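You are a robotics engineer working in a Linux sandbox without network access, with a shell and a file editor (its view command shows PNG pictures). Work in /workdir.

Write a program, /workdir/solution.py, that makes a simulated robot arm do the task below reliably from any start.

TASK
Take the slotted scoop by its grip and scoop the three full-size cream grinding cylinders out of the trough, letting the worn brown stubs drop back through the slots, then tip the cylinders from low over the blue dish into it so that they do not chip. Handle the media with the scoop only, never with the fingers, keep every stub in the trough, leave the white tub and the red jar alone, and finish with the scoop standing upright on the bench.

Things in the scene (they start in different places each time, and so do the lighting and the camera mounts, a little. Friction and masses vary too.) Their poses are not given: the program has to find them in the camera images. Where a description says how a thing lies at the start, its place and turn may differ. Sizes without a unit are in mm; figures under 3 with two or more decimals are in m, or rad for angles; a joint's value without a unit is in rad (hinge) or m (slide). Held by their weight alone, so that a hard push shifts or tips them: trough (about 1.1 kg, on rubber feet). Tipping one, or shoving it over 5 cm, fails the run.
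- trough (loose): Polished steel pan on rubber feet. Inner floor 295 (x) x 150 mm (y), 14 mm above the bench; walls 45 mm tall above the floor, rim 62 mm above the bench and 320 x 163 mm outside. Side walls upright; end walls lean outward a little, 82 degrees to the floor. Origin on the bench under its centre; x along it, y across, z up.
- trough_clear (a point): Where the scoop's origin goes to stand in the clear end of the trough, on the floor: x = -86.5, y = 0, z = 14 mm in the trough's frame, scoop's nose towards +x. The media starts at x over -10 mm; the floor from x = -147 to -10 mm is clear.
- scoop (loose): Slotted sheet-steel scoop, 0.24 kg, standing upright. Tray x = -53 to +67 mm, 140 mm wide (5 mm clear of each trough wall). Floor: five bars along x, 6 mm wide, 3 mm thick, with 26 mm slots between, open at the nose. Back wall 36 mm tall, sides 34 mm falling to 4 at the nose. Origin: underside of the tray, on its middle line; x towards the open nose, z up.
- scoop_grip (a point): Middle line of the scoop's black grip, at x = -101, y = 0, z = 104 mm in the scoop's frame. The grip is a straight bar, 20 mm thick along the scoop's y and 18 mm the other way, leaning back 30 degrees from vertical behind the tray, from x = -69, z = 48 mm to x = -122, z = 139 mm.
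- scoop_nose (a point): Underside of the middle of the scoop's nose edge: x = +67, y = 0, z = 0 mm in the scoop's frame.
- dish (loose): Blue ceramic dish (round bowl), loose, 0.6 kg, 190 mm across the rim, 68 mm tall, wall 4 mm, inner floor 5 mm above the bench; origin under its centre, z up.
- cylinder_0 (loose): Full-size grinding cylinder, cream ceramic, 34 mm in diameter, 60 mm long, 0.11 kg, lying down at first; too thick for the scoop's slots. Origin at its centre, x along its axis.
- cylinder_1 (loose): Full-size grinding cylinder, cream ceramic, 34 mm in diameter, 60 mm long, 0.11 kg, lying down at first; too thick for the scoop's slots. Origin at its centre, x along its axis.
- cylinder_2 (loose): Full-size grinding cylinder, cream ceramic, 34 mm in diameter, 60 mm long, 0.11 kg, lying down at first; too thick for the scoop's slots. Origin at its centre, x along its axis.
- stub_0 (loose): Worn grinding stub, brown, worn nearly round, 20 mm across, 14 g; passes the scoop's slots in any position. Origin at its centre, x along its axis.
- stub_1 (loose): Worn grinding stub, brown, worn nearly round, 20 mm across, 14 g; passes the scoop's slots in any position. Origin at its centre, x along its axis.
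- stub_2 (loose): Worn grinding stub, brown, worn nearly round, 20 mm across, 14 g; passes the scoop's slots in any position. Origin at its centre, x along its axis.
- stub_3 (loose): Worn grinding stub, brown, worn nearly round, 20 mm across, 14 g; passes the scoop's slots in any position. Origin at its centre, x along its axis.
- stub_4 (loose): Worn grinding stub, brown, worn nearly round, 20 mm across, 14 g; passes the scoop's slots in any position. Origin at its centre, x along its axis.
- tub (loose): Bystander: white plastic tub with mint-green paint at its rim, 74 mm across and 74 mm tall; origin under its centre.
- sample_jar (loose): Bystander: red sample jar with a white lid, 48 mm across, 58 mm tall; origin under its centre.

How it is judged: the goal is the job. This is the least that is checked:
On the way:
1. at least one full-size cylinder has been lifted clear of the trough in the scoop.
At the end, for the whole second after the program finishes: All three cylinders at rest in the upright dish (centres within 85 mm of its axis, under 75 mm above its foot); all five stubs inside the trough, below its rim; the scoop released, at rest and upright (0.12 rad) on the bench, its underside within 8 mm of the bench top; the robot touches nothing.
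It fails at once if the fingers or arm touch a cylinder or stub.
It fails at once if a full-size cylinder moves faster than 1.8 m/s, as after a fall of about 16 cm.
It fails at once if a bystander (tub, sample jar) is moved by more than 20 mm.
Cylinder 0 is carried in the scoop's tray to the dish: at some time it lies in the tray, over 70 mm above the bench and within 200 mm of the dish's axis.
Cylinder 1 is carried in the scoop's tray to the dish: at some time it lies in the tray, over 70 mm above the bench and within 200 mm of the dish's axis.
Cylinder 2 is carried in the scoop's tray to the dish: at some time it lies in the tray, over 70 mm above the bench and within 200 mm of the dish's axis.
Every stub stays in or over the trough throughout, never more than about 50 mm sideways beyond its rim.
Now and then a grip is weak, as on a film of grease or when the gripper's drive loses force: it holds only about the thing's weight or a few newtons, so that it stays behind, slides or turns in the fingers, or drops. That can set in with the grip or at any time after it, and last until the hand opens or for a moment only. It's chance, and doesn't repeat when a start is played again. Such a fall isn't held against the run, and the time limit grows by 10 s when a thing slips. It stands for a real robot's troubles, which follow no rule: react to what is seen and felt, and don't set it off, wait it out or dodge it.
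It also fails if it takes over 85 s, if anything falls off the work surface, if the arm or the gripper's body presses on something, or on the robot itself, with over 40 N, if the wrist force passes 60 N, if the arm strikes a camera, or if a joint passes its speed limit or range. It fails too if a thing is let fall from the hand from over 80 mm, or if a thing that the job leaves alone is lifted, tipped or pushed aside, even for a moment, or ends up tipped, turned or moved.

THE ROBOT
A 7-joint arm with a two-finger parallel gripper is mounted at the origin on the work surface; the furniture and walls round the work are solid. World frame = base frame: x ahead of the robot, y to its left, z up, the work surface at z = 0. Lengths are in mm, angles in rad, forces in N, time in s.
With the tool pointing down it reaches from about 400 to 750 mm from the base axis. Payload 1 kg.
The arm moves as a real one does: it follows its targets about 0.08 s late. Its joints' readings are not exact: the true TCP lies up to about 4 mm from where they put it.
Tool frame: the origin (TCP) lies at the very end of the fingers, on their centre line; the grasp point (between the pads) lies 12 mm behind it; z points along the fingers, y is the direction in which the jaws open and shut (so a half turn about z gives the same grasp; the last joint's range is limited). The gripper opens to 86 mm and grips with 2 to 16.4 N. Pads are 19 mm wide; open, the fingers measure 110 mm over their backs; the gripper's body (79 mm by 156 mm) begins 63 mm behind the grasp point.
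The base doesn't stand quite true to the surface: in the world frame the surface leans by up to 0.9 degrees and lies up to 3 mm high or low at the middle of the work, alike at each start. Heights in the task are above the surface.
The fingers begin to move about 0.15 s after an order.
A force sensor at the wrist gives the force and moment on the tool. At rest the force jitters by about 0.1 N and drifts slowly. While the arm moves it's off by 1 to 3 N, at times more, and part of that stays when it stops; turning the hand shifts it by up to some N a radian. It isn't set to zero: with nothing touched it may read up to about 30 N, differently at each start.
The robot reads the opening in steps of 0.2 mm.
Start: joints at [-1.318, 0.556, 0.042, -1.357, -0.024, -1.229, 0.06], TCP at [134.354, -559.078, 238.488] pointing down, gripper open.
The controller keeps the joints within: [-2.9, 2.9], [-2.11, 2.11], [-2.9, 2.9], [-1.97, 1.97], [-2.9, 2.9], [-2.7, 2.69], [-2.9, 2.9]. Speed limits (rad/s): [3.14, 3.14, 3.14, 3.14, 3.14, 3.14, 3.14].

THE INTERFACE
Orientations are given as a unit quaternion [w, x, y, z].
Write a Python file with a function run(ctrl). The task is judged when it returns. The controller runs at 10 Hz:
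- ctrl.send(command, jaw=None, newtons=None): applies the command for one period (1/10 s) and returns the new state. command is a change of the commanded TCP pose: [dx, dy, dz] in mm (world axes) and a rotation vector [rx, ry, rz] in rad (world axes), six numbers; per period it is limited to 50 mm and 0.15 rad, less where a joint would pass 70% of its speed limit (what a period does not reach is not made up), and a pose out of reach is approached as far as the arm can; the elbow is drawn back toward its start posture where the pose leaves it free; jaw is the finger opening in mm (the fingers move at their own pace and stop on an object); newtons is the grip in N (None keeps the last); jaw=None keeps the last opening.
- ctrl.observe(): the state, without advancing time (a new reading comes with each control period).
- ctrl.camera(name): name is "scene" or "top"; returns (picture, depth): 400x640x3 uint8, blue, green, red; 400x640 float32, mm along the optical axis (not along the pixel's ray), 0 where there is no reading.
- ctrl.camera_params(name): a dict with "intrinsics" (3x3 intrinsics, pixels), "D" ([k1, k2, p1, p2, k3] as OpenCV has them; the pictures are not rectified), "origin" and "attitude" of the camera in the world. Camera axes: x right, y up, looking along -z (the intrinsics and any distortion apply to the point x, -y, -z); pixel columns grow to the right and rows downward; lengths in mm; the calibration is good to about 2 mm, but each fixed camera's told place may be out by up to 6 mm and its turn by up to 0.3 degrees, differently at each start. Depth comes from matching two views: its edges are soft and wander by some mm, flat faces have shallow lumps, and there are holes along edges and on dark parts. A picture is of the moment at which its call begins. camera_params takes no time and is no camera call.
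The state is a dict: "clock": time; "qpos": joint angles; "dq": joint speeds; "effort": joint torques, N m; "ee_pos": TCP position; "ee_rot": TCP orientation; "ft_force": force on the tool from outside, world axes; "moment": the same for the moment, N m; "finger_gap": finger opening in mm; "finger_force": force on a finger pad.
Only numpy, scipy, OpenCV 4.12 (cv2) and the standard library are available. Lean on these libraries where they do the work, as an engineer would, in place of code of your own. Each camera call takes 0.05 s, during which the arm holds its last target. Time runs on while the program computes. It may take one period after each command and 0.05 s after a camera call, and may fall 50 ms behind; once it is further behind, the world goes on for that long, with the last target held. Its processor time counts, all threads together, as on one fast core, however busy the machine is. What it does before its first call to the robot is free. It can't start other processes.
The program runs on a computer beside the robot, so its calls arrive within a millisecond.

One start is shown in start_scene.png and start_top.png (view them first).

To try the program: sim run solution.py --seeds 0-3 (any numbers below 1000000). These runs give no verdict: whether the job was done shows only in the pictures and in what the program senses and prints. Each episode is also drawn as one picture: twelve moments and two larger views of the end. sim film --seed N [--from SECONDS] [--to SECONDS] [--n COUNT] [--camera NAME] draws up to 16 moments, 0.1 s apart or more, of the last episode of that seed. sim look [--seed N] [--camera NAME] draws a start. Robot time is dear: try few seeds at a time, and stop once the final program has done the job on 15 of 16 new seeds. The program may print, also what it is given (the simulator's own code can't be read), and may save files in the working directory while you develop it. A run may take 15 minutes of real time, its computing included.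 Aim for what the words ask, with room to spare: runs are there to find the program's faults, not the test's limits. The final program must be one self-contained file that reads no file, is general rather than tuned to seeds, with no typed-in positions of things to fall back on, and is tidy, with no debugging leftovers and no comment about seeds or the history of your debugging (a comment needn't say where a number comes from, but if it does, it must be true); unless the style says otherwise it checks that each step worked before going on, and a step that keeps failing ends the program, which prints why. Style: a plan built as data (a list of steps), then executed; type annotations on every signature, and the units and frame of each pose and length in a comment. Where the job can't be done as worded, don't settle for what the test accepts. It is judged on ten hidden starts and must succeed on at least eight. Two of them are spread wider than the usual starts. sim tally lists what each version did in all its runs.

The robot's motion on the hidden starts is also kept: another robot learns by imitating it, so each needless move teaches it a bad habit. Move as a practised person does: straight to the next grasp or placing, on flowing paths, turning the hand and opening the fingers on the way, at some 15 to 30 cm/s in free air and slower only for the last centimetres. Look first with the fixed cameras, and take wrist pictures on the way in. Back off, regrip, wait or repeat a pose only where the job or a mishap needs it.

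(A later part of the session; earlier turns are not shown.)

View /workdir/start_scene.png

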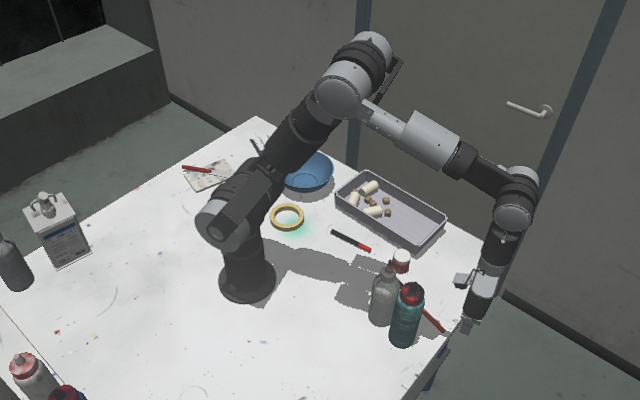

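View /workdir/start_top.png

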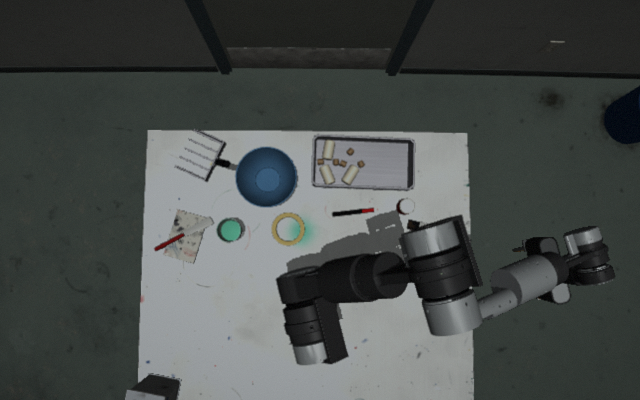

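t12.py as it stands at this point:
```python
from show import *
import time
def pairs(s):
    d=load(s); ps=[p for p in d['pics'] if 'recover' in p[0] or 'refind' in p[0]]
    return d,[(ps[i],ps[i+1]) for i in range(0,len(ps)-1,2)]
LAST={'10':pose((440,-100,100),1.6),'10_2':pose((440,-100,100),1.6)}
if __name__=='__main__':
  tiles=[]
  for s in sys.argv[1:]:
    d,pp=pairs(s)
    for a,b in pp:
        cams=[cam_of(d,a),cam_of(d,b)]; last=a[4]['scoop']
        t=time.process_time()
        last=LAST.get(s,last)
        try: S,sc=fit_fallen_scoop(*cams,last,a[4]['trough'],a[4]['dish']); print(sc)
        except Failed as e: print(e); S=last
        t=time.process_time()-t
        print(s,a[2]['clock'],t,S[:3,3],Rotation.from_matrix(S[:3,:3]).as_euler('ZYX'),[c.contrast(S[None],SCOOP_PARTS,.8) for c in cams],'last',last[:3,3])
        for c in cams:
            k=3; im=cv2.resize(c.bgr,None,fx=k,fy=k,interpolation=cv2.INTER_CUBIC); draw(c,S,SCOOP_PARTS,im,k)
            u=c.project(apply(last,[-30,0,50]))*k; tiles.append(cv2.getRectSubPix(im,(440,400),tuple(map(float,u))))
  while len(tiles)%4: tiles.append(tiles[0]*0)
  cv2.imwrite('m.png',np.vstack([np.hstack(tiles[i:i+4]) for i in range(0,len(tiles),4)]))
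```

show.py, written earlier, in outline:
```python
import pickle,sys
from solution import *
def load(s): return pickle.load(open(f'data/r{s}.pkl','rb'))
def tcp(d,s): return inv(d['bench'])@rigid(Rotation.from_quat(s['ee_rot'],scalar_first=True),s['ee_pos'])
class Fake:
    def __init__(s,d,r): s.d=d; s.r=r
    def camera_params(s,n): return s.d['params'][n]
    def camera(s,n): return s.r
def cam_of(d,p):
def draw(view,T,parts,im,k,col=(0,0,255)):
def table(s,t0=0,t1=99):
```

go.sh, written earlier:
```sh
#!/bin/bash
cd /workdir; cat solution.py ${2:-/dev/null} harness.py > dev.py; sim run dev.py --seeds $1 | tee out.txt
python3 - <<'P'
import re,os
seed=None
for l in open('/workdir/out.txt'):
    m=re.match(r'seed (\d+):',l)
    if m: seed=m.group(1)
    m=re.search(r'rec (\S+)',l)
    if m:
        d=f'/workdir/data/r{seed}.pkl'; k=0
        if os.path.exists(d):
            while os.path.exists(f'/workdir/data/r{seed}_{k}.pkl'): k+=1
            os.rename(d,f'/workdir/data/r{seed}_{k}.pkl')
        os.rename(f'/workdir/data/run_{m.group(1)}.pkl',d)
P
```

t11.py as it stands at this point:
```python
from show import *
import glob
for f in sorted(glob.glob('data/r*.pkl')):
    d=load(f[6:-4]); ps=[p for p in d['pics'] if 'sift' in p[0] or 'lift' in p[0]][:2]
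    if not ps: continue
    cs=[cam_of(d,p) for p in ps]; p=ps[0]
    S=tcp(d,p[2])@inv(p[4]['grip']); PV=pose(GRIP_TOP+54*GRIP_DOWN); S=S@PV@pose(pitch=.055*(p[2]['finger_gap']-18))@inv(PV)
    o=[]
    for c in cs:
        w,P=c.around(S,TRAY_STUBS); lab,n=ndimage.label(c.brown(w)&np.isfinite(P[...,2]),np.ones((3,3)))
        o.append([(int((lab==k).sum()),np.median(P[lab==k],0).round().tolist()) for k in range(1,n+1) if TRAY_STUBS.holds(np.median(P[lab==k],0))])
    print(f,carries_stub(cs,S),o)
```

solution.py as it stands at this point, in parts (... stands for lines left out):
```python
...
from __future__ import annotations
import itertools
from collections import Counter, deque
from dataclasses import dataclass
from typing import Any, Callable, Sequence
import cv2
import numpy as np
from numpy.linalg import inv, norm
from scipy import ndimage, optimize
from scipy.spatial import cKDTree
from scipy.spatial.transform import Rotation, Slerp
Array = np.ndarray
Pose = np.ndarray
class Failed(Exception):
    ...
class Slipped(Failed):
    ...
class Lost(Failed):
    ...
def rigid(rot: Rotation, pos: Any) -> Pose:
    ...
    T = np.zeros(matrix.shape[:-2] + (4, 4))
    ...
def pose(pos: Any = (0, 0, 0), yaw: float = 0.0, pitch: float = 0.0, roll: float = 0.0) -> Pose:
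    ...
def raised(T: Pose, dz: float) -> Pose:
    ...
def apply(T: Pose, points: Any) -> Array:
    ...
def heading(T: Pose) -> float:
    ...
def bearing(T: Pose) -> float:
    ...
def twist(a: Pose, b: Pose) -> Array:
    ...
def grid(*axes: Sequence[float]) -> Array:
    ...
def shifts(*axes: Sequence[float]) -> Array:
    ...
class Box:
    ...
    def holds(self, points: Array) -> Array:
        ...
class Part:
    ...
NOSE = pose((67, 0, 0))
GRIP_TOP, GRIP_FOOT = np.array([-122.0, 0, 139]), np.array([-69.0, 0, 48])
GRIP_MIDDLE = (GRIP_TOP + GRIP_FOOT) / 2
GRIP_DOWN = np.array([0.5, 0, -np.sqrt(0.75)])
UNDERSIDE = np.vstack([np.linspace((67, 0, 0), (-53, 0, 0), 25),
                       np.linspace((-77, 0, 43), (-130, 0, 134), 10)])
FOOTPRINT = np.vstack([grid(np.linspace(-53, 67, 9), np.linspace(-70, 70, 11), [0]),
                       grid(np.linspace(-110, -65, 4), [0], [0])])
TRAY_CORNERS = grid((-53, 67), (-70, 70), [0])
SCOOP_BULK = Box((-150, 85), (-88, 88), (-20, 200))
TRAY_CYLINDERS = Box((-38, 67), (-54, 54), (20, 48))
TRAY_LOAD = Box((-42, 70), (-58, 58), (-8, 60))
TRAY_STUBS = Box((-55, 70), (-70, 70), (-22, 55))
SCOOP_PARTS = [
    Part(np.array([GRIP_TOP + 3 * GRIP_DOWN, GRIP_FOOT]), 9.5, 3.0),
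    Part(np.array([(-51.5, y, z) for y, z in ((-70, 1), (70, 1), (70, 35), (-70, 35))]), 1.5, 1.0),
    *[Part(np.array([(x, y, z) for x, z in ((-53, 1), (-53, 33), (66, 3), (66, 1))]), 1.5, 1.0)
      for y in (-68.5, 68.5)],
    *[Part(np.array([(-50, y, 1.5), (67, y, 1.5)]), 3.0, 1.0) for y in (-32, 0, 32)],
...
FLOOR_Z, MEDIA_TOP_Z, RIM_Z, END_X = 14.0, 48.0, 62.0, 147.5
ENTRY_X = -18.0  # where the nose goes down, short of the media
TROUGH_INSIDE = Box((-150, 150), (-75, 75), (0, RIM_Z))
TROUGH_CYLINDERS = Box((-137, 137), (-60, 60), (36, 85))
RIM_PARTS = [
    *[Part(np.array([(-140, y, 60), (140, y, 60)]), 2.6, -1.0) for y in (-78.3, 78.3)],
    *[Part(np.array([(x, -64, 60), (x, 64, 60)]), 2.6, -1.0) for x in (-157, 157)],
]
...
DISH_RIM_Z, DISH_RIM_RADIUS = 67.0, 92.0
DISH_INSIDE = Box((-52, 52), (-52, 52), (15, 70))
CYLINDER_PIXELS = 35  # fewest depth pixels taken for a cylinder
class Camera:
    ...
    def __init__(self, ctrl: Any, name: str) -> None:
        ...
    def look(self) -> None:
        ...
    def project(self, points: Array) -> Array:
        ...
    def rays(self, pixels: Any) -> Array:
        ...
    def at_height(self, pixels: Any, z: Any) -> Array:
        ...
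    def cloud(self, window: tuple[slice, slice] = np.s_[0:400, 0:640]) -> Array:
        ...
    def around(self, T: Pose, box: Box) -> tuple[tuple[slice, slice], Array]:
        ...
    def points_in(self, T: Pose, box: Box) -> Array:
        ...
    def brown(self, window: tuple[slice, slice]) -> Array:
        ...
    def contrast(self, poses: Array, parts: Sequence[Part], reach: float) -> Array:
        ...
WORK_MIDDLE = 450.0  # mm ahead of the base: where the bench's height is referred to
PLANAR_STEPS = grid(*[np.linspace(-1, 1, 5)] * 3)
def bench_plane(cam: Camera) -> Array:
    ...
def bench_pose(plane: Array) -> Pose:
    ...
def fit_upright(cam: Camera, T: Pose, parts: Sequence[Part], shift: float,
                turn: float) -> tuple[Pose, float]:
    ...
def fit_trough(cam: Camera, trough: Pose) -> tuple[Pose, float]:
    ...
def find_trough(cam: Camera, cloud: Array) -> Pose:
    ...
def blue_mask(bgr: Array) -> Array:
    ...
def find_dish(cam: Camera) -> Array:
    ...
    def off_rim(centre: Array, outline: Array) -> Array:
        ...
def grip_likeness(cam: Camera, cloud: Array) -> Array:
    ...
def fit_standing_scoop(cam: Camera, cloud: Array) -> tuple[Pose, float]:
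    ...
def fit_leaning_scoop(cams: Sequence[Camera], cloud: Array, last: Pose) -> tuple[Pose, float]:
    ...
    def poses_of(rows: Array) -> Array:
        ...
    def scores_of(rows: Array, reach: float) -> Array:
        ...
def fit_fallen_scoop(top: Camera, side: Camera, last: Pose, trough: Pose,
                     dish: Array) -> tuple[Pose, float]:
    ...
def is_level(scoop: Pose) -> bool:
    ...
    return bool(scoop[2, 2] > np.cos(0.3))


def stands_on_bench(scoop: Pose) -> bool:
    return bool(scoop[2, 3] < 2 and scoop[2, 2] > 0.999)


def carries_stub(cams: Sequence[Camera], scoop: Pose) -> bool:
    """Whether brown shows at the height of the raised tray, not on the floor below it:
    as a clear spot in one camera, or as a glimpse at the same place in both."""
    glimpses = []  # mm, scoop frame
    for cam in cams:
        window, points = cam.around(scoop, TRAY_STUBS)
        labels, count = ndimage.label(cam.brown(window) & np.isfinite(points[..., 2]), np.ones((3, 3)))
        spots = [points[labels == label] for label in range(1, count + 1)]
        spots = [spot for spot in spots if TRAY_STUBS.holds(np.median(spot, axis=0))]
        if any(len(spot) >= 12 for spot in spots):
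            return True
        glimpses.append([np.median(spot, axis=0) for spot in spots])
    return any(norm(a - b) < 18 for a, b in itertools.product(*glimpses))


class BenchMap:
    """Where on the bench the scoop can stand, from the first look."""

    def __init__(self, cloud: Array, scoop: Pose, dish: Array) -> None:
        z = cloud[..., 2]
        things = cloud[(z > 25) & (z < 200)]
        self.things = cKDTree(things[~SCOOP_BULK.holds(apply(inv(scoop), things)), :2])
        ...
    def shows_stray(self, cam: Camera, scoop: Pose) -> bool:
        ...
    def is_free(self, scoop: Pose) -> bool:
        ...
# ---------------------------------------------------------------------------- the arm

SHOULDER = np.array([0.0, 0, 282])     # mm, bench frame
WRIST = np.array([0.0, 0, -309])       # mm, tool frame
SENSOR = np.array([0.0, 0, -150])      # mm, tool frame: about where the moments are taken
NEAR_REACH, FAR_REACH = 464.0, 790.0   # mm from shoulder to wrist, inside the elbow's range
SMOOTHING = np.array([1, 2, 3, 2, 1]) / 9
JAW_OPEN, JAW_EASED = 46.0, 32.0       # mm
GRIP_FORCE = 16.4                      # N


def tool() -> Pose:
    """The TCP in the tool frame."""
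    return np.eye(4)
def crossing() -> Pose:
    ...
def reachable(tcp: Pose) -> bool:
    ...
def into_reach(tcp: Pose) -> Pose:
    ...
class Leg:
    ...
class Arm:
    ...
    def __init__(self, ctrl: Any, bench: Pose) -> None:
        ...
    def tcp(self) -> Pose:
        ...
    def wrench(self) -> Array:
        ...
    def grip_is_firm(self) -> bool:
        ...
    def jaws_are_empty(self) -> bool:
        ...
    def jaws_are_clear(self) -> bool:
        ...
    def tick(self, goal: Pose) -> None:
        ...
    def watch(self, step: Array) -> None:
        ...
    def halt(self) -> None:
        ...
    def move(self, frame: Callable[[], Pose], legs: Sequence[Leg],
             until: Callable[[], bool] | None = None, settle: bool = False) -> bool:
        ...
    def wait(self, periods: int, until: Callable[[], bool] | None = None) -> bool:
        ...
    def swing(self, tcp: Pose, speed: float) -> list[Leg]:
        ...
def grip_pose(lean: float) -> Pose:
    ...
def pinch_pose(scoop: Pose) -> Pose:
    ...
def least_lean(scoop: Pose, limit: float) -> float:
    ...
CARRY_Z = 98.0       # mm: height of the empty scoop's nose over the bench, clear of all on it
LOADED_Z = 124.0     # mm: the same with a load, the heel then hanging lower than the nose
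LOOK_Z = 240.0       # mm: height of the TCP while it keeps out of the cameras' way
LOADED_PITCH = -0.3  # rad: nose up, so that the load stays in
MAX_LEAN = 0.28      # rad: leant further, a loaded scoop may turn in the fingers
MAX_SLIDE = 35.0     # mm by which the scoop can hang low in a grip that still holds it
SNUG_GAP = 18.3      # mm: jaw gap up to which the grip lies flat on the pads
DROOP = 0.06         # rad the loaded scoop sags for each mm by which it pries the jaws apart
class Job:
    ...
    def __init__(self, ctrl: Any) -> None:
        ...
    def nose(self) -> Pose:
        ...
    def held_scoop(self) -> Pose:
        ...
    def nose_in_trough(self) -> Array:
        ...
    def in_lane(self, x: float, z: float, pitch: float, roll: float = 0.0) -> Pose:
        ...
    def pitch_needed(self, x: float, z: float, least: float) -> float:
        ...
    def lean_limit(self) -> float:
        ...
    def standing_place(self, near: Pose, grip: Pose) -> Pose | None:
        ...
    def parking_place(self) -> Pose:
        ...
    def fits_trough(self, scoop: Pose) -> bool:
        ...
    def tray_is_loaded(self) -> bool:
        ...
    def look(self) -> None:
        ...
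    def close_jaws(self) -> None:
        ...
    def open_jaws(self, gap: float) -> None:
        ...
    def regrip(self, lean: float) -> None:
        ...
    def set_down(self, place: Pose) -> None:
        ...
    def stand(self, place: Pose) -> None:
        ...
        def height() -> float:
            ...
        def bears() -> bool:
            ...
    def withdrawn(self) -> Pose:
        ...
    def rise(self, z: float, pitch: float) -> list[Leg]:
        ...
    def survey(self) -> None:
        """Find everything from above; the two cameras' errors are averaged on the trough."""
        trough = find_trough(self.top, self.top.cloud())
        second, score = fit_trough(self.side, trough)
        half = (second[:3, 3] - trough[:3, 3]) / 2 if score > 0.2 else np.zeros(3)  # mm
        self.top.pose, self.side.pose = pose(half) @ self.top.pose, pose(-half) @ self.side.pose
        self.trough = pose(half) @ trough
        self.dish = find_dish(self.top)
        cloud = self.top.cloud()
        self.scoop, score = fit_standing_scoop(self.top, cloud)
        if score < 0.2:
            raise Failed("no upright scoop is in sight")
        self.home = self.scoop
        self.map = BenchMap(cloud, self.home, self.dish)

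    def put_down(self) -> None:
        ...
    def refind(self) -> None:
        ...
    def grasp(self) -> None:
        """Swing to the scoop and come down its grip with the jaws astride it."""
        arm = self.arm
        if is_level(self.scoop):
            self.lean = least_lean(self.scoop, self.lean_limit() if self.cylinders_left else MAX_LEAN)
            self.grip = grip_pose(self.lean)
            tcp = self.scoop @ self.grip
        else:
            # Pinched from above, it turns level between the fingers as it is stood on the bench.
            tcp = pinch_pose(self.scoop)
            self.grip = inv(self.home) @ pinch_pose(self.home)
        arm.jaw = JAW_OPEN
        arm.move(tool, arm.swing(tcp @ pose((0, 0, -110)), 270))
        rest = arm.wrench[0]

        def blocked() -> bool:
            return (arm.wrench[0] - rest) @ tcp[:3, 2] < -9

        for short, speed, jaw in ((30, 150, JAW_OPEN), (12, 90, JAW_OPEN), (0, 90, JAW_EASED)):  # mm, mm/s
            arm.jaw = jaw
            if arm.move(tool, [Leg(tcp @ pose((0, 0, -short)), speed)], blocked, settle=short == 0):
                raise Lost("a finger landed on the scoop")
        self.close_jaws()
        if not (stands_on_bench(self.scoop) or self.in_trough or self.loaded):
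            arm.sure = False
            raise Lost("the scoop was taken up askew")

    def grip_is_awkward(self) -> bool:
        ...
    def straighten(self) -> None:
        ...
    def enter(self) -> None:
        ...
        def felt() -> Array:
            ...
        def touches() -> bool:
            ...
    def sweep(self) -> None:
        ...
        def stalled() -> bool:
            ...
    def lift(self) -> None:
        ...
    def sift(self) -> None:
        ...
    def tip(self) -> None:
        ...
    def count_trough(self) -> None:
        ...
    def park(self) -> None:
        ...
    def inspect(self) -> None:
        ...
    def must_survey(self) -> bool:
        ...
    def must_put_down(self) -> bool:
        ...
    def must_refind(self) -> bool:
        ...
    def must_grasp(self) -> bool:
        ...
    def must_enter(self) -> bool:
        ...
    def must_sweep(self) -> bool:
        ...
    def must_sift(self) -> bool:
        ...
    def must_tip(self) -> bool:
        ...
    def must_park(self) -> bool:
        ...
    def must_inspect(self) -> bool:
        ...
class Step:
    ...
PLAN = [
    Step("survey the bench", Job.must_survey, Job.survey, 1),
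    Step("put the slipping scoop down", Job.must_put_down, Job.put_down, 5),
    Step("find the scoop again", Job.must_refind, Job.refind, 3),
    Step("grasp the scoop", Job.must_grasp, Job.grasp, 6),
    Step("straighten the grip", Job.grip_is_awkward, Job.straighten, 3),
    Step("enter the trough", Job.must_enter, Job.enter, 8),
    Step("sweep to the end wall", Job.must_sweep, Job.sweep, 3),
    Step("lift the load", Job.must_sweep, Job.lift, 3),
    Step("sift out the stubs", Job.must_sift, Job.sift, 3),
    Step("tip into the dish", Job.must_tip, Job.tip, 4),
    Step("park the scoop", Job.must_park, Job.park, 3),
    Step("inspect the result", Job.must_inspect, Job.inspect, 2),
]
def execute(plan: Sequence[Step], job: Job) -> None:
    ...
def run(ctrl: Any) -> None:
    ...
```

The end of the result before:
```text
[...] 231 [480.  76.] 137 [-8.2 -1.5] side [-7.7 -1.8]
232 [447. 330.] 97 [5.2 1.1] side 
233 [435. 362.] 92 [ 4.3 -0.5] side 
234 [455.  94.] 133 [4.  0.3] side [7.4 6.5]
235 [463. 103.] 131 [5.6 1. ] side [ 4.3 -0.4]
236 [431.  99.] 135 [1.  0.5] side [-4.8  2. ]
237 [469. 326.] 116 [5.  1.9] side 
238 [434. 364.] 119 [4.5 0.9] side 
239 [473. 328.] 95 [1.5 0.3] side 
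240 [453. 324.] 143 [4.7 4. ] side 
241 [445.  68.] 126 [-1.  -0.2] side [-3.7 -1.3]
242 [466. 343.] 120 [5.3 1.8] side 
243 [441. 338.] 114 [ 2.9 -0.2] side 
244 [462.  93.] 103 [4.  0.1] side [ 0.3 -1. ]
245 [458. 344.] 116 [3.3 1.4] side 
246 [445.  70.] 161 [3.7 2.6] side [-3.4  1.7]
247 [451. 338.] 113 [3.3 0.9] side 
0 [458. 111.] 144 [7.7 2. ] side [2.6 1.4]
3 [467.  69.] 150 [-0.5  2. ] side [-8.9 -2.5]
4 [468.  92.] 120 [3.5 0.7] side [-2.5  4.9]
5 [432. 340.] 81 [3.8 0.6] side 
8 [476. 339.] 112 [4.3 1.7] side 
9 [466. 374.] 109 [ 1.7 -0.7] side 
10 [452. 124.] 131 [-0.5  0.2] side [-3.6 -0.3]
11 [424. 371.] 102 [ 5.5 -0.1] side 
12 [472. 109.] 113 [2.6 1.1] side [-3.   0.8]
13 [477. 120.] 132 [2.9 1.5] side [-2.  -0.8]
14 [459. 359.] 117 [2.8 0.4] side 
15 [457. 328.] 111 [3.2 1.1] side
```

```bash
cd /workdir && python3 - <<'E'
s=open('solution.py').read()
def rep(a,b,n=1):
    global s
    assert s.count(a)==n,(s.count(a),a)
    s=s.replace(a,b)
rep("JAW_OPEN, JAW_EASED = 46.0, 32.0","JAW_OPEN, JAW_EASED = 58.0, 32.0")
rep('''        for short, speed, jaw in ((30, 150, JAW_OPEN), (12, 90, JAW_OPEN), (0, 90, JAW_EASED)):  # mm, mm/s
            arm.jaw = jaw
            if arm.move(tool, [Leg(tcp @ pose((0, 0, -short)), speed)], blocked, settle=short == 0):
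                raise Lost("a finger landed on the scoop")
''','''        astride = [Leg(tcp @ pose((0, 0, -30)), 150), Leg(tcp @ pose((0, 0, -12)), 90)]
        if arm.move(tool, astride, blocked):
            raise Lost("a finger landed on the scoop")
        if is_level(self.scoop):
            arm.jaw = JAW_EASED  # keeps the rear finger off a rim close behind the scoop
        if arm.move(tool, [Leg(tcp, 90)], blocked, settle=True):
            raise Lost("a finger landed on something beside the scoop")
''')
rep("        if score < 0.2:\n            raise Failed(\"no upright","        if score < 0.17:\n            raise Failed(\"no upright")
open('solution.py','w').write(s)
E
python3 t12.py 10_2 10 4 3 | cut -c1-120; ./go.sh 207,219,217,106,246;  python3 -c "
from show import *
sheet([207,219,217,106,246],cols=5,only=['sift','tip','final']); table(207,3.4,5.6)"
```

View /workdir/m.png

```text
0.3990608441538519
10_2 8.4333 1.0352719880000003 [ 439.03 -108.9    64.6 ] [ 1.69 -0.81 -0.01] [array([0.5]), array([0.3])] last [ 440. -1
0.3040131294729095
10_2 13.3 0.9200547769999998 [ 437.01 -102.84   65.54] [ 1.71 -0.8  -0.02] [array([0.48]), array([0.13])] last [ 440. -1
0.3506578514308617
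10 9.2917 1.051502782 [ 438.48 -113.86   62.45] [ 1.68 -0.78  0.01] [array([0.42]), array([0.28])] last [ 440. -100.  10
0.40963214362948186
10 21.8 0.9740694520000002 [458.52 121.48   0.  ] [1.9 0.  0. ] [array([0.46]), array([0.32])] last [ 440. -100.  100.]
0.42696573549608124
10 49.1417 1.0150341010000004 [407.49 138.98   0.  ] [1.56 0.   0.  ] [array([0.42]), array([0.37])] last [ 440. -100.  
0.1785026897187953
4 12.3333 1.0637394100000002 [ 403.11 -324.42   14.  ] [1.45 0.   0.  ] [array([0.08]), array([0.26])] last [ 404.74 -33
0.31172302042986433
4 18.5083 0.8433057779999995 [ 400.01 -322.74   14.  ] [1.44 0.   0.  ] [array([0.33]), array([0.26])] last [ 484.46 -33
0.5344206894761179
3 34.3167 0.8638220150000002 [442.   178.97   0.  ] [1.56 0.   0.  ] [array([0.52]), array([0.31])] last [461.45 176.48 
seed 207: ran (27.71 s, 0.51 s of it while the program computed)
  peaks : {'wrist_N': 8.38, 'joint_speed': 0.55}
    Done: the load is in the dish and the scoop stands on the bench.
    lean 0.14 floor 9.6 wall 153.4 lane 0.0 rec 1875_63_14125 gap 17.9..19.4 q4 -1.93..-0.63 q7 -0.81..0.88 q3 -0.00..0.43
seed 219: ran (24.02 s, 0.52 s of it while the program computed)
  peaks : {'wrist_N': 10.66, 'joint_speed': 0.43}
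    Done: the load is in the dish and the scoop stands on the bench.
    lean 0.16 floor 13.7 wall 146.7 lane 0.0 rec 2241_396_14156 gap 17.9..19.1 q4 -1.92..-0.91 q7 -0.77..0.68 q3 -0.04..0.39
seed 217: ran (24.38 s, 0.48 s of it while the program computed)
  peaks : {'wrist_N': 9.94, 'joint_speed': 0.61}
    Done: the load is in the dish and the scoop stands on the bench.
    lean 0.00 floor 13.0 wall 142.0 lane 0.0 rec 2236_263_14185 gap 17.9..18.7 q4 -1.87..-0.91 q7 -0.83..0.75 q3 -0.01..0.48
seed 106: ran (26.22 s, 0.72 s of it while the program computed)
  peaks : {'wrist_N': 7.18, 'joint_speed': 0.31}
    Done: the load is in the dish and the scoop stands on the bench.
    lean 0.18 floor 13.6 wall 148.4 lane 0.0 rec 1871_27_13898 gap 17.9..20.1 q4 -1.93..-0.80 q7 -0.77..0.45 q3 0.02..0.40
seed 246: ran (25.06 s, 0.36 s of it while the program computed)
  peaks : {'wrist_N': 8.56, 'joint_speed': 0.71}
    Done: the load is in the dish and the scoop stands on the bench.
    lean -0.06 floor 13.6 wall 148.1 lane 0.0 rec 2252_80_13939 gap 17.9..18.7 q4 -1.92..-0.59 q7 -0.88..0.76 q3 -0.05..0.52
5 run
3.41 grasp        [451.4 -68.6  87.3] [-0.26  0.01 -0.  ] F [-3.5  1.3 -0.2] M [-0.    0.35  0.06] 58.0 0.0
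3.51 grasp        [467.  -67.3  78.9] [-0.24  0.   -0.01] F [-3.6  0.3 -2.1] M [-0.02  0.36  0.07] 58.0 0.0
3.61 grasp        [478.5 -66.2  66.8] [-0.24 -0.   -0.01] F [-2.6 -0.4 -2.8] M [-0.03  0.36  0.05] 58.0 0.0
3.71 grasp        [485.6 -65.9  53. ] [-0.24 -0.   -0.01] F [-4.2  1.5 -1.9] M [-0.02  0.39  0.05] 58.0 0.0
3.81 grasp        [493.3 -65.6  40.2] [-0.24 -0.   -0.01] F [-3.3  0.3 -2.1] M [-0.03  0.38  0.06] 58.0 0.0
3.91 grasp        [499.9 -65.3  28.6] [-0.24 -0.   -0.01] F [-2.7  1.  -2.3] M [-0.02  0.37  0.05] 58.0 0.0
4.01 grasp        [504.8 -64.5  17.6] [-0.24 -0.   -0.  ] F [-3.1  1.  -1.6] M [-0.03  0.38  0.04] 54.0 0.0
4.11 grasp        [508.3 -63.6   8.4] [-0.24 -0.    0.  ] F [-2.4  0.5 -2.5] M [-0.02  0.38  0.05] 38.5 0.0
4.21 grasp        [511.3 -62.9   2.4] [-0.25 -0.    0.  ] F [-2.7 -0.6 -2. ] M [-0.03  0.38  0.05] 32.9 0.0
4.31 grasp        [512.3 -62.8  -0.4] [-0.25 -0.    0.  ] F [-3.5  0.2 -2.1] M [-0.04  0.39  0.05] 32.2 0.0
4.41 p/close_jaws [512.6 -62.3  -1.3] [-0.25  0.    0.  ] F [-2.7  0.4 -2. ] M [-0.03  0.38  0.04] 32.0 0.0
4.51 p/close_jaws [511.9 -62.2  -1.8] [-0.25  0.    0.  ] F [-4.1  0.6 -3. ] M [-0.04  0.56  0.08] 28.0 0.4
4.61 p/close_jaws [511.9 -61.6  -2.1] [-0.25  0.    0.  ] F [-3.6  1.2 -4.2] M [-0.02  0.73  0.08] 17.9 16.4
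4.71 p/close_jaws [513.  -60.7  -1.8] [-0.25  0.    0.  ] F [-3.4  0.5 -4.7] M [0.04 0.74 0.07] 17.9 16.4
4.81 enter        [513. -62.  -1.] [-0.25  0.    0.  ] F [-2.5  1.  -4.6] M [0.01 0.78 0.05] 17.9 16.4
4.91 enter        [513.5 -62.4   0.3] [-0.25 -0.    0.01] F [-3.2  0.4 -5.1] M [-0.02  0.8   0.02] 17.9 16.4
5.01 enter        [514.2 -60.3   4.5] [-0.24 -0.    0.01] F [-3.3  1.4 -6. ] M [0.06 0.87 0.08] 17.9 16.4
5.11 enter        [514.1 -62.4  16.8] [-0.24 -0.    0.01] F [-2.7 -0.5 -4.6] M [-0.01  0.84  0.02] 17.9 16.4
5.21 enter        [514.3 -64.6  34.2] [-0.25 -0.    0.  ] F [-2.9  0.1 -6.1] M [0.   0.8  0.04] 17.9 16.4
5.31 enter        [514.7 -64.7  52.8] [-0.25 -0.   -0.  ] F [-2.   2.3 -4.2] M [0.03 0.78 0.06] 17.9 16.4
5.41 enter        [513.4 -64.2  71.1] [-0.24 -0.   -0.  ] F [-2.5  1.5 -4. ] M [0.03 0.69 0.05] 17.9 16.4
5.51 enter        [508.5 -62.8  85.9] [-0.24 -0.   -0.  ] F [-3.6  2.  -3.2] M [0.02 0.72 0.06] 17.9 16.4
```

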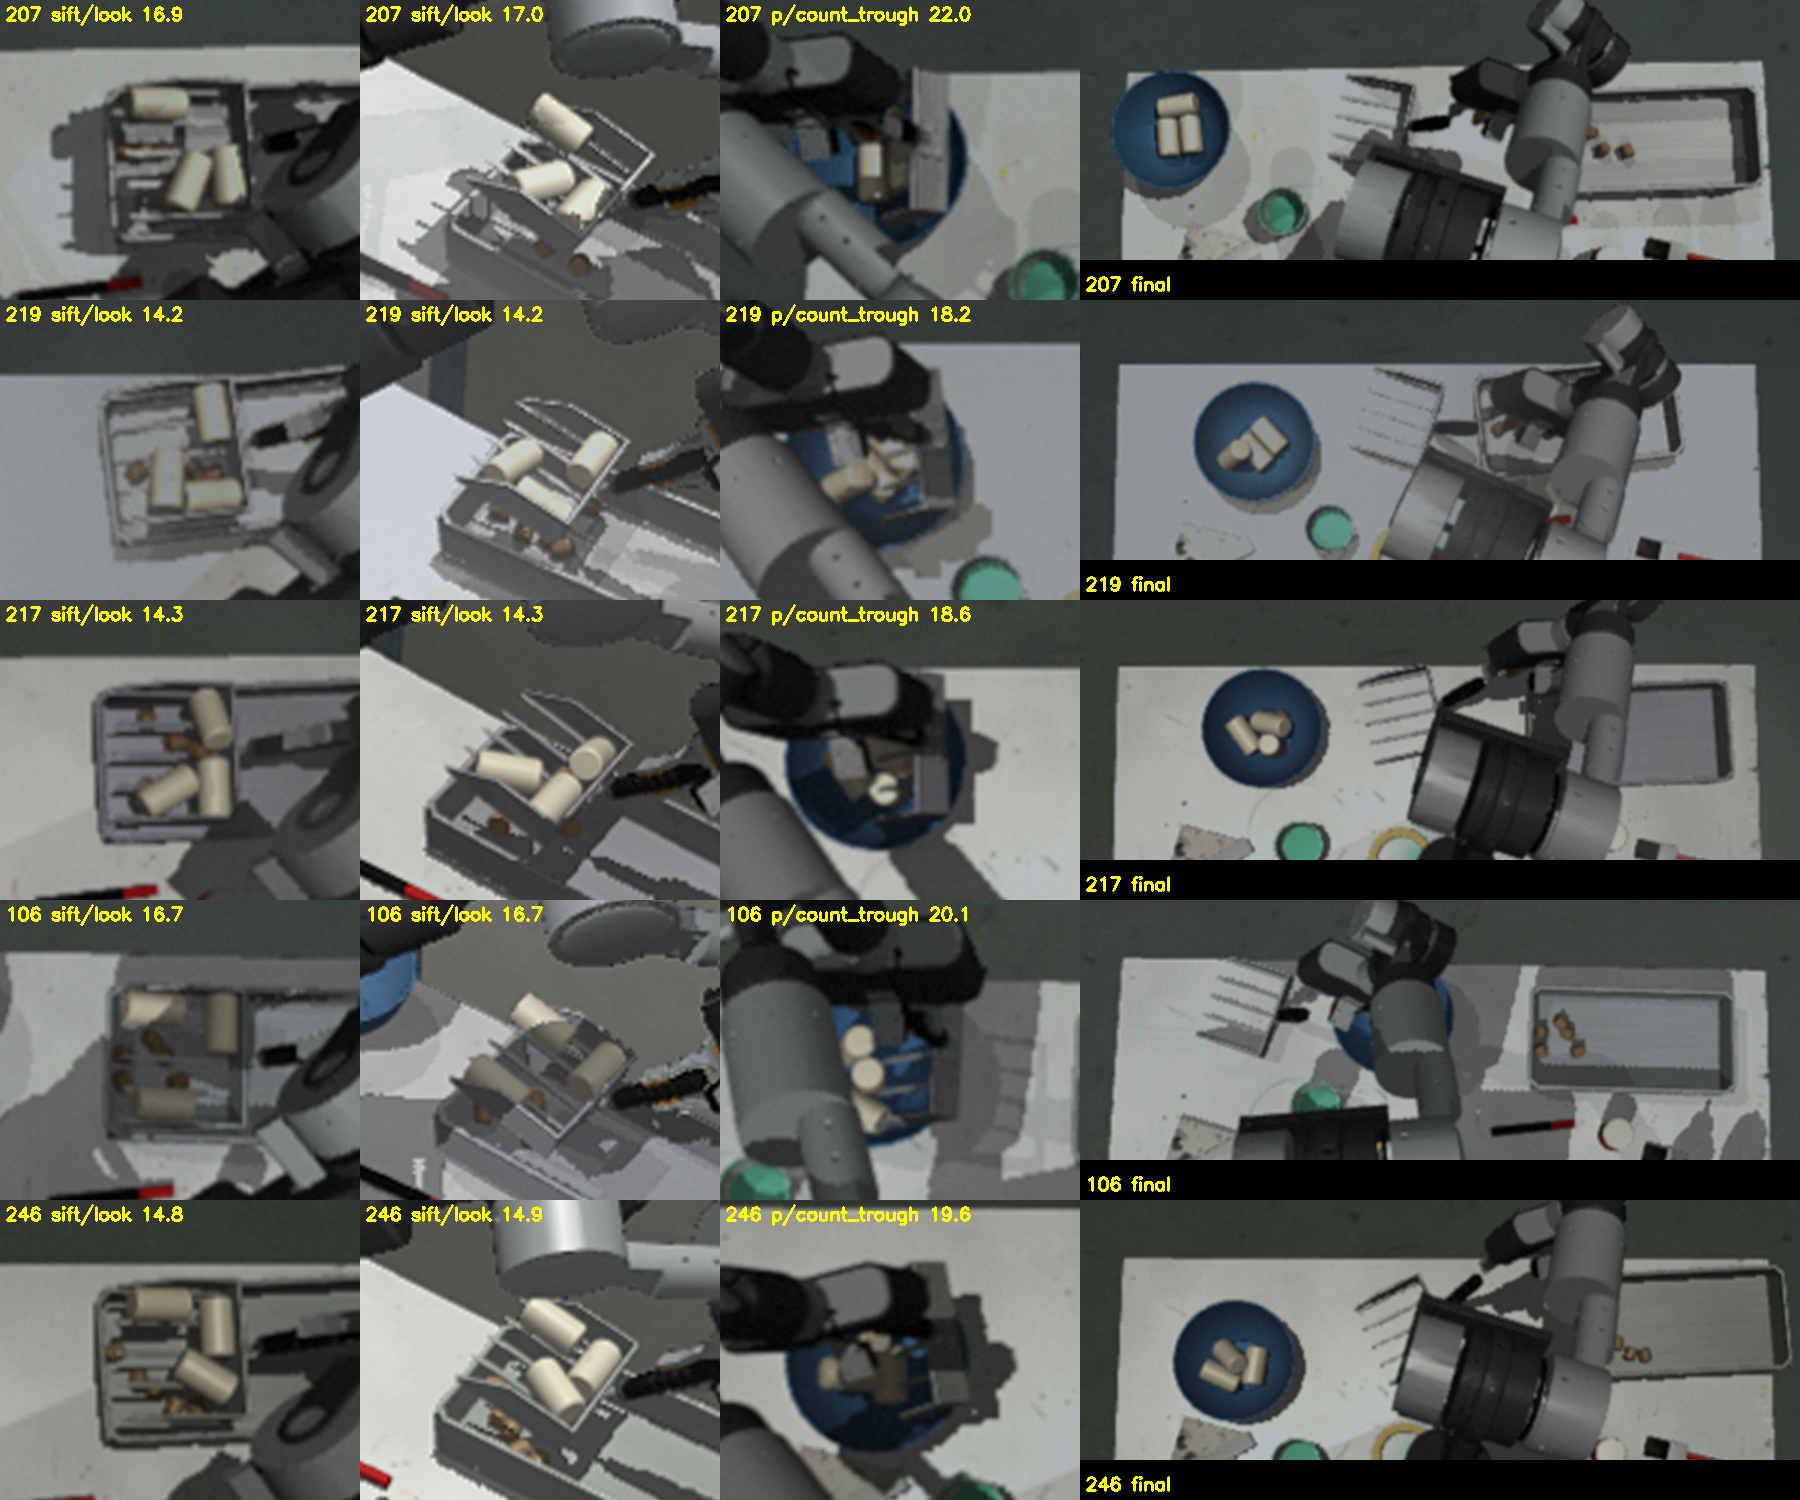

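```bash
cd /workdir && python3 - <<'E'
from show import *
d=load(217); t=[]
for p in d['pics']:
    if 'sift' in p[0] or p[0]=='final':
        c=cam_of(d,p); i=p[4]; S=tcp(d,p[2])@inv(i['grip'])
        pts=[apply(S,[0,0,20])] if 'sift' in p[0] else ([i['dish']] if p[1]=='top' else [apply(i['trough'],[60,0,14])])
        for q in pts:
            k=6; im=cv2.resize(c.bgr,None,fx=k,fy=k,interpolation=cv2.INTER_CUBIC); t.append(cv2.getRectSubPix(im,(480,480),tuple(map(float,c.project(q)*k))))
        if 'sift' in p[0]:
            w,P=c.around(S,TRAY_STUBS); lab,n=ndimage.label(c.brown(w)&np.isfinite(P[...,2]),np.ones((3,3)))
            print(p[1],[(int((lab==l).sum()),np.median(P[lab==l],0).round()) for l in range(1,n+1)])
cv2.imwrite('m.png',np.hstack(t))
E
```

View /workdir/m.png

```text
top [(18, array([  2., -54., -68.])), (2, array([  8., -34., -52.])), (76, array([-24., -15., -33.])), (3, array([  1.,  17., -71.]))]
scene [(5, array([-18., -25., -10.])), (7, array([-77.,   4.,  91.])), (36, array([ -4.,  23., -81.])), (22, array([-59., -15., -54.]))]
```

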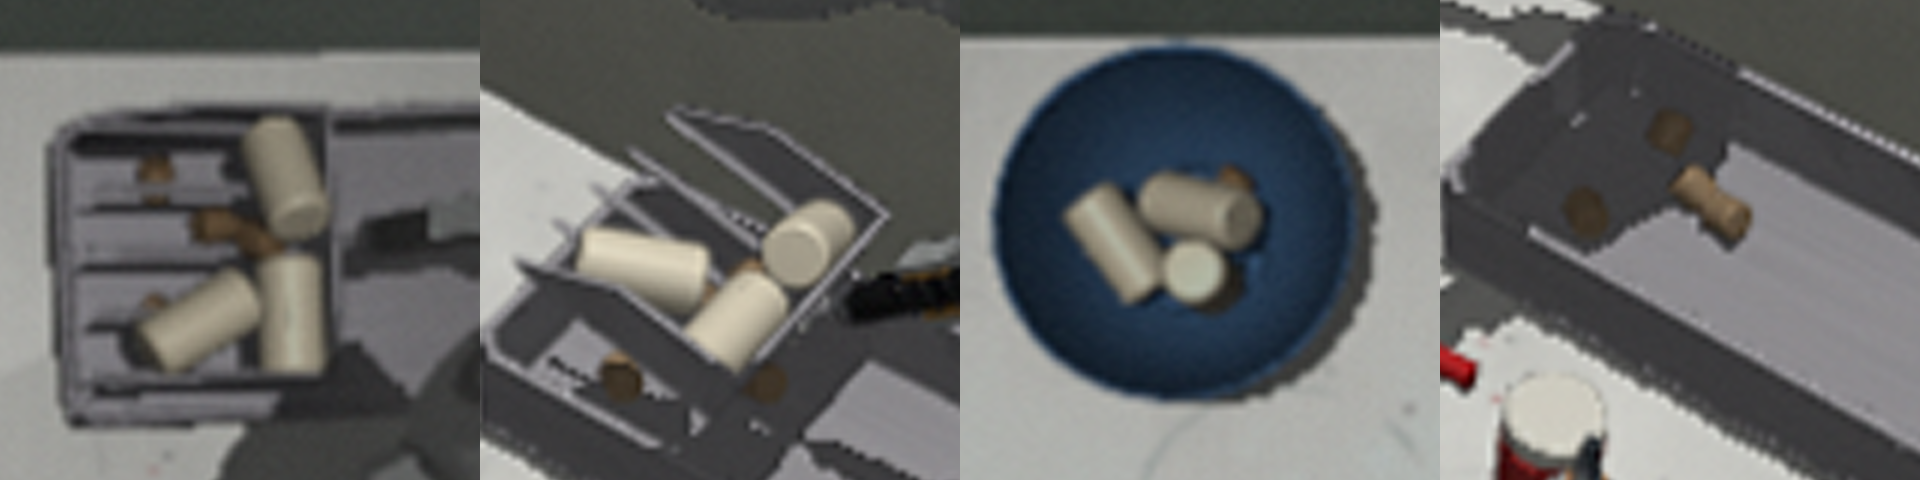

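```bash
cd /workdir && cp data/r217.pkl data/stub217.pkl && cat > t19.py <<'E'
from show import *
import glob
def looks():
    for f in sorted(glob.glob('data/r*.pkl')):
        s=f[6:-4]; d=load(s); ps=[p for p in d['pics'] if 'sift/look' in p[0] and 'grip' in p[4]]
        for a,b in zip(ps[::2],ps[1::2]):
            i=a[4]; pried=np.clip(a[2]['finger_gap']-SNUG_GAP,0,3.5); h=pose(GRIP_TOP+54*GRIP_DOWN)
            yield s,[cam_of(d,a),cam_of(d,b)],tcp(d,a[2])@inv(i['grip'])@h@pose(pitch=DROOP*pried)@inv(h),i
if __name__=='__main__':
  tiles=[]
  for s,cams,S,i in looks():
    o=[]
    for c in cams:
        w,P=c.around(S,TRAY_STUBS); b=c.brown(w); inn=(abs(P[...,1])<70)&(P[...,0]>-55)&(P[...,0]<70)&(P[...,2]<55)
        o.append([int((b&inn&(P[...,2]>z)).sum()) for z in(-30,-20,-10,0,8)])
        # rectified view in the tray plane
        g=np.stack([*np.meshgrid(np.arange(75,-65,-1.),np.arange(-80,80,1.)),np.full((160,140),13.)],-1)
        uv=c.project(apply(S,g)).astype(np.float32); im=cv2.remap(c.bgr,uv,None,cv2.INTER_CUBIC)
        Z=np.full((400,640),np.nan,np.float32); Z[w]=np.where(b,P[...,2],np.nan); z=cv2.remap(Z,uv,None,cv2.INTER_NEAREST)
        col=cv2.applyColorMap(np.clip((np.nan_to_num(z)+80)*2.4,0,255).astype(np.uint8),cv2.COLORMAP_TURBO); im2=im//2; im2[np.isfinite(z)]=col[np.isfinite(z)]
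        cv2.putText(im,s,(2,12),0,.45,(0,255,255),1); tiles+=[im,im2]
    print(s,'top',o[0],'scene',o[1],carries_stub(cams,S))
  while len(tiles)%12: tiles.append(tiles[0]*0)
  cv2.imwrite('m.png',np.vstack([np.hstack(tiles[i:i+12]) for i in range(0,len(tiles),12)]))
E
python3 t19.py
```

View /workdir/m.png

```text
0 top [3, 0, 0, 0, 0] scene [3, 0, 0, 0, 0] False
10 top [11, 7, 3, 0, 0] scene [0, 0, 0, 0, 0] False
106 top [3, 1, 0, 0, 0] scene [0, 0, 0, 0, 0] False
10_1 top [0, 0, 0, 0, 0] scene [0, 0, 0, 0, 0] False
11 top [3, 0, 0, 0, 0] scene [0, 0, 0, 0, 0] False
12 top [3, 0, 0, 0, 0] scene [0, 0, 0, 0, 0] False
13 top [5, 0, 0, 0, 0] scene [10, 1, 0, 0, 0] False
13_1 top [0, 0, 0, 0, 0] scene [0, 0, 0, 0, 0] False
13_2 top [1, 0, 0, 0, 0] scene [2, 0, 0, 0, 0] False
14 top [7, 4, 0, 0, 0] scene [0, 0, 0, 0, 0] False
14_1 top [0, 0, 0, 0, 0] scene [0, 0, 0, 0, 0] False
14_2 top [18, 12, 12, 12, 7] scene [2, 2, 2, 2, 1] True
207 top [0, 0, 0, 0, 0] scene [0, 0, 0, 0, 0] False
217 top [38, 33, 25, 20, 14] scene [5, 5, 5, 2, 1] False
219 top [15, 5, 2, 1, 0] scene [0, 0, 0, 0, 0] False
246 top [3, 0, 0, 0, 0] scene [0, 0, 0, 0, 0] False
3 top [10, 2, 0, 0, 0] scene [3, 0, 0, 0, 0] False
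4 top [0, 0, 0, 0, 0] scene [1, 1, 1, 0, 0] False
5 top [3, 3, 0, 0, 0] scene [0, 0, 0, 0, 0] False
8 top [0, 0, 0, 0, 0] scene [0, 0, 0, 0, 0] False
8 top [0, 0, 0, 0, 0] scene [0, 0, 0, 0, 0] False
8 top [0, 0, 0, 0, 0] scene [0, 0, 0, 0, 0] False
8 top [0, 0, 0, 0, 0] scene [0, 0, 0, 0, 0] False
8 top [0, 0, 0, 0, 0] scene [0, 0, 0, 0, 0] False
8 top [0, 0, 0, 0, 0] scene [0, 0, 0, 0, 0] False
```

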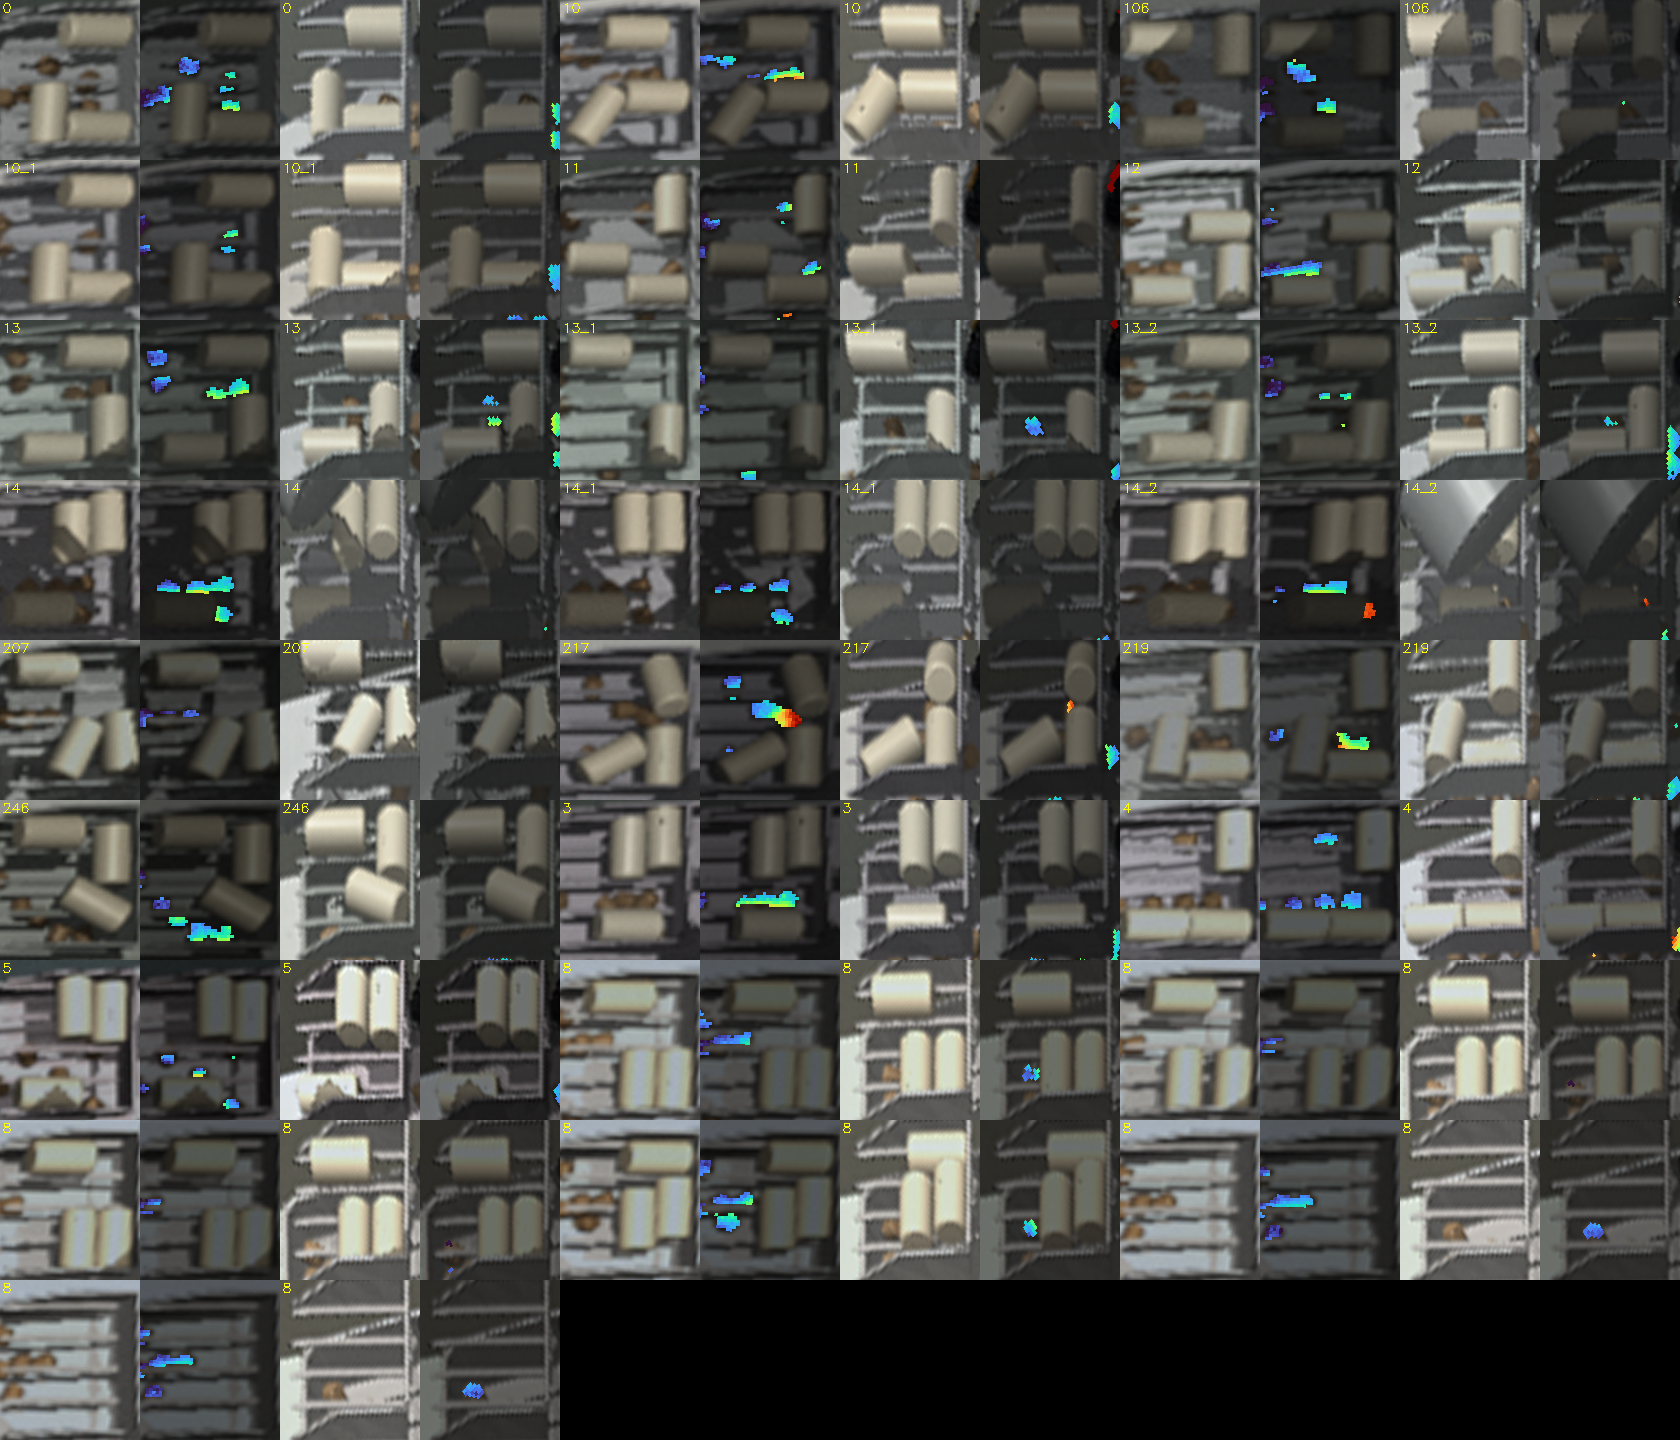

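```bash
cd /workdir && python3 - <<'E'
s=open('solution.py').read()
def rep(a,b,n=1):
    global s
    assert s.count(a)==n,(s.count(a),a)
    s=s.replace(a,b)
def between(a,b,new):
    global s
    i=s.index(a); j=s.index(b,i); s=s[:i]+new+s[j:]
between('def carries_stub(','class BenchMap','''def carries_stub(cams: Sequence[Camera], scoop: Pose) -> bool:
    """Whether brown shows at the height of the raised tray, not just on the floor below it."""
    views = [(cam, *cam.around(scoop, TRAY_STUBS)) for cam in cams]
    return sum(np.sum(cam.brown(window) & TRAY_STUBS.holds(points)) for cam, window, points in views) >= 5


''')
rep("TRAY_STUBS = Box((-55, 70), (-70, 70), (-22, 55))","TRAY_STUBS = Box((-55, 70), (-70, 70), (-8, 55))")
open('solution.py','w').write(s)
E
python3 t19.py | grep -c True; python3 t19.py | grep True; ./go.sh 217;  python3 -c "
from show import *
sheet([217],cols=5,only=['sift','tip','final'])"
```

View /workdir/m.png

```text
2
14_2 top [18, 12, 12, 12, 7] scene [2, 2, 2, 2, 1] True
217 top [38, 33, 25, 20, 14] scene [5, 5, 5, 2, 1] True
seed 217: ran (28.57 s, 0.57 s of it while the program computed)
  peaks : {'wrist_N': 6.8, 'joint_speed': 0.61}
    Done: the load is in the dish and the scoop stands on the bench.
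    lean 0.00 floor 13.0 wall 142.0 lane 0.0 rec 2236_263_14185 gap 17.9..18.9 q4 -1.87..-0.91 q7 -0.83..0.76 q3 -0.00..0.48
1 run
```

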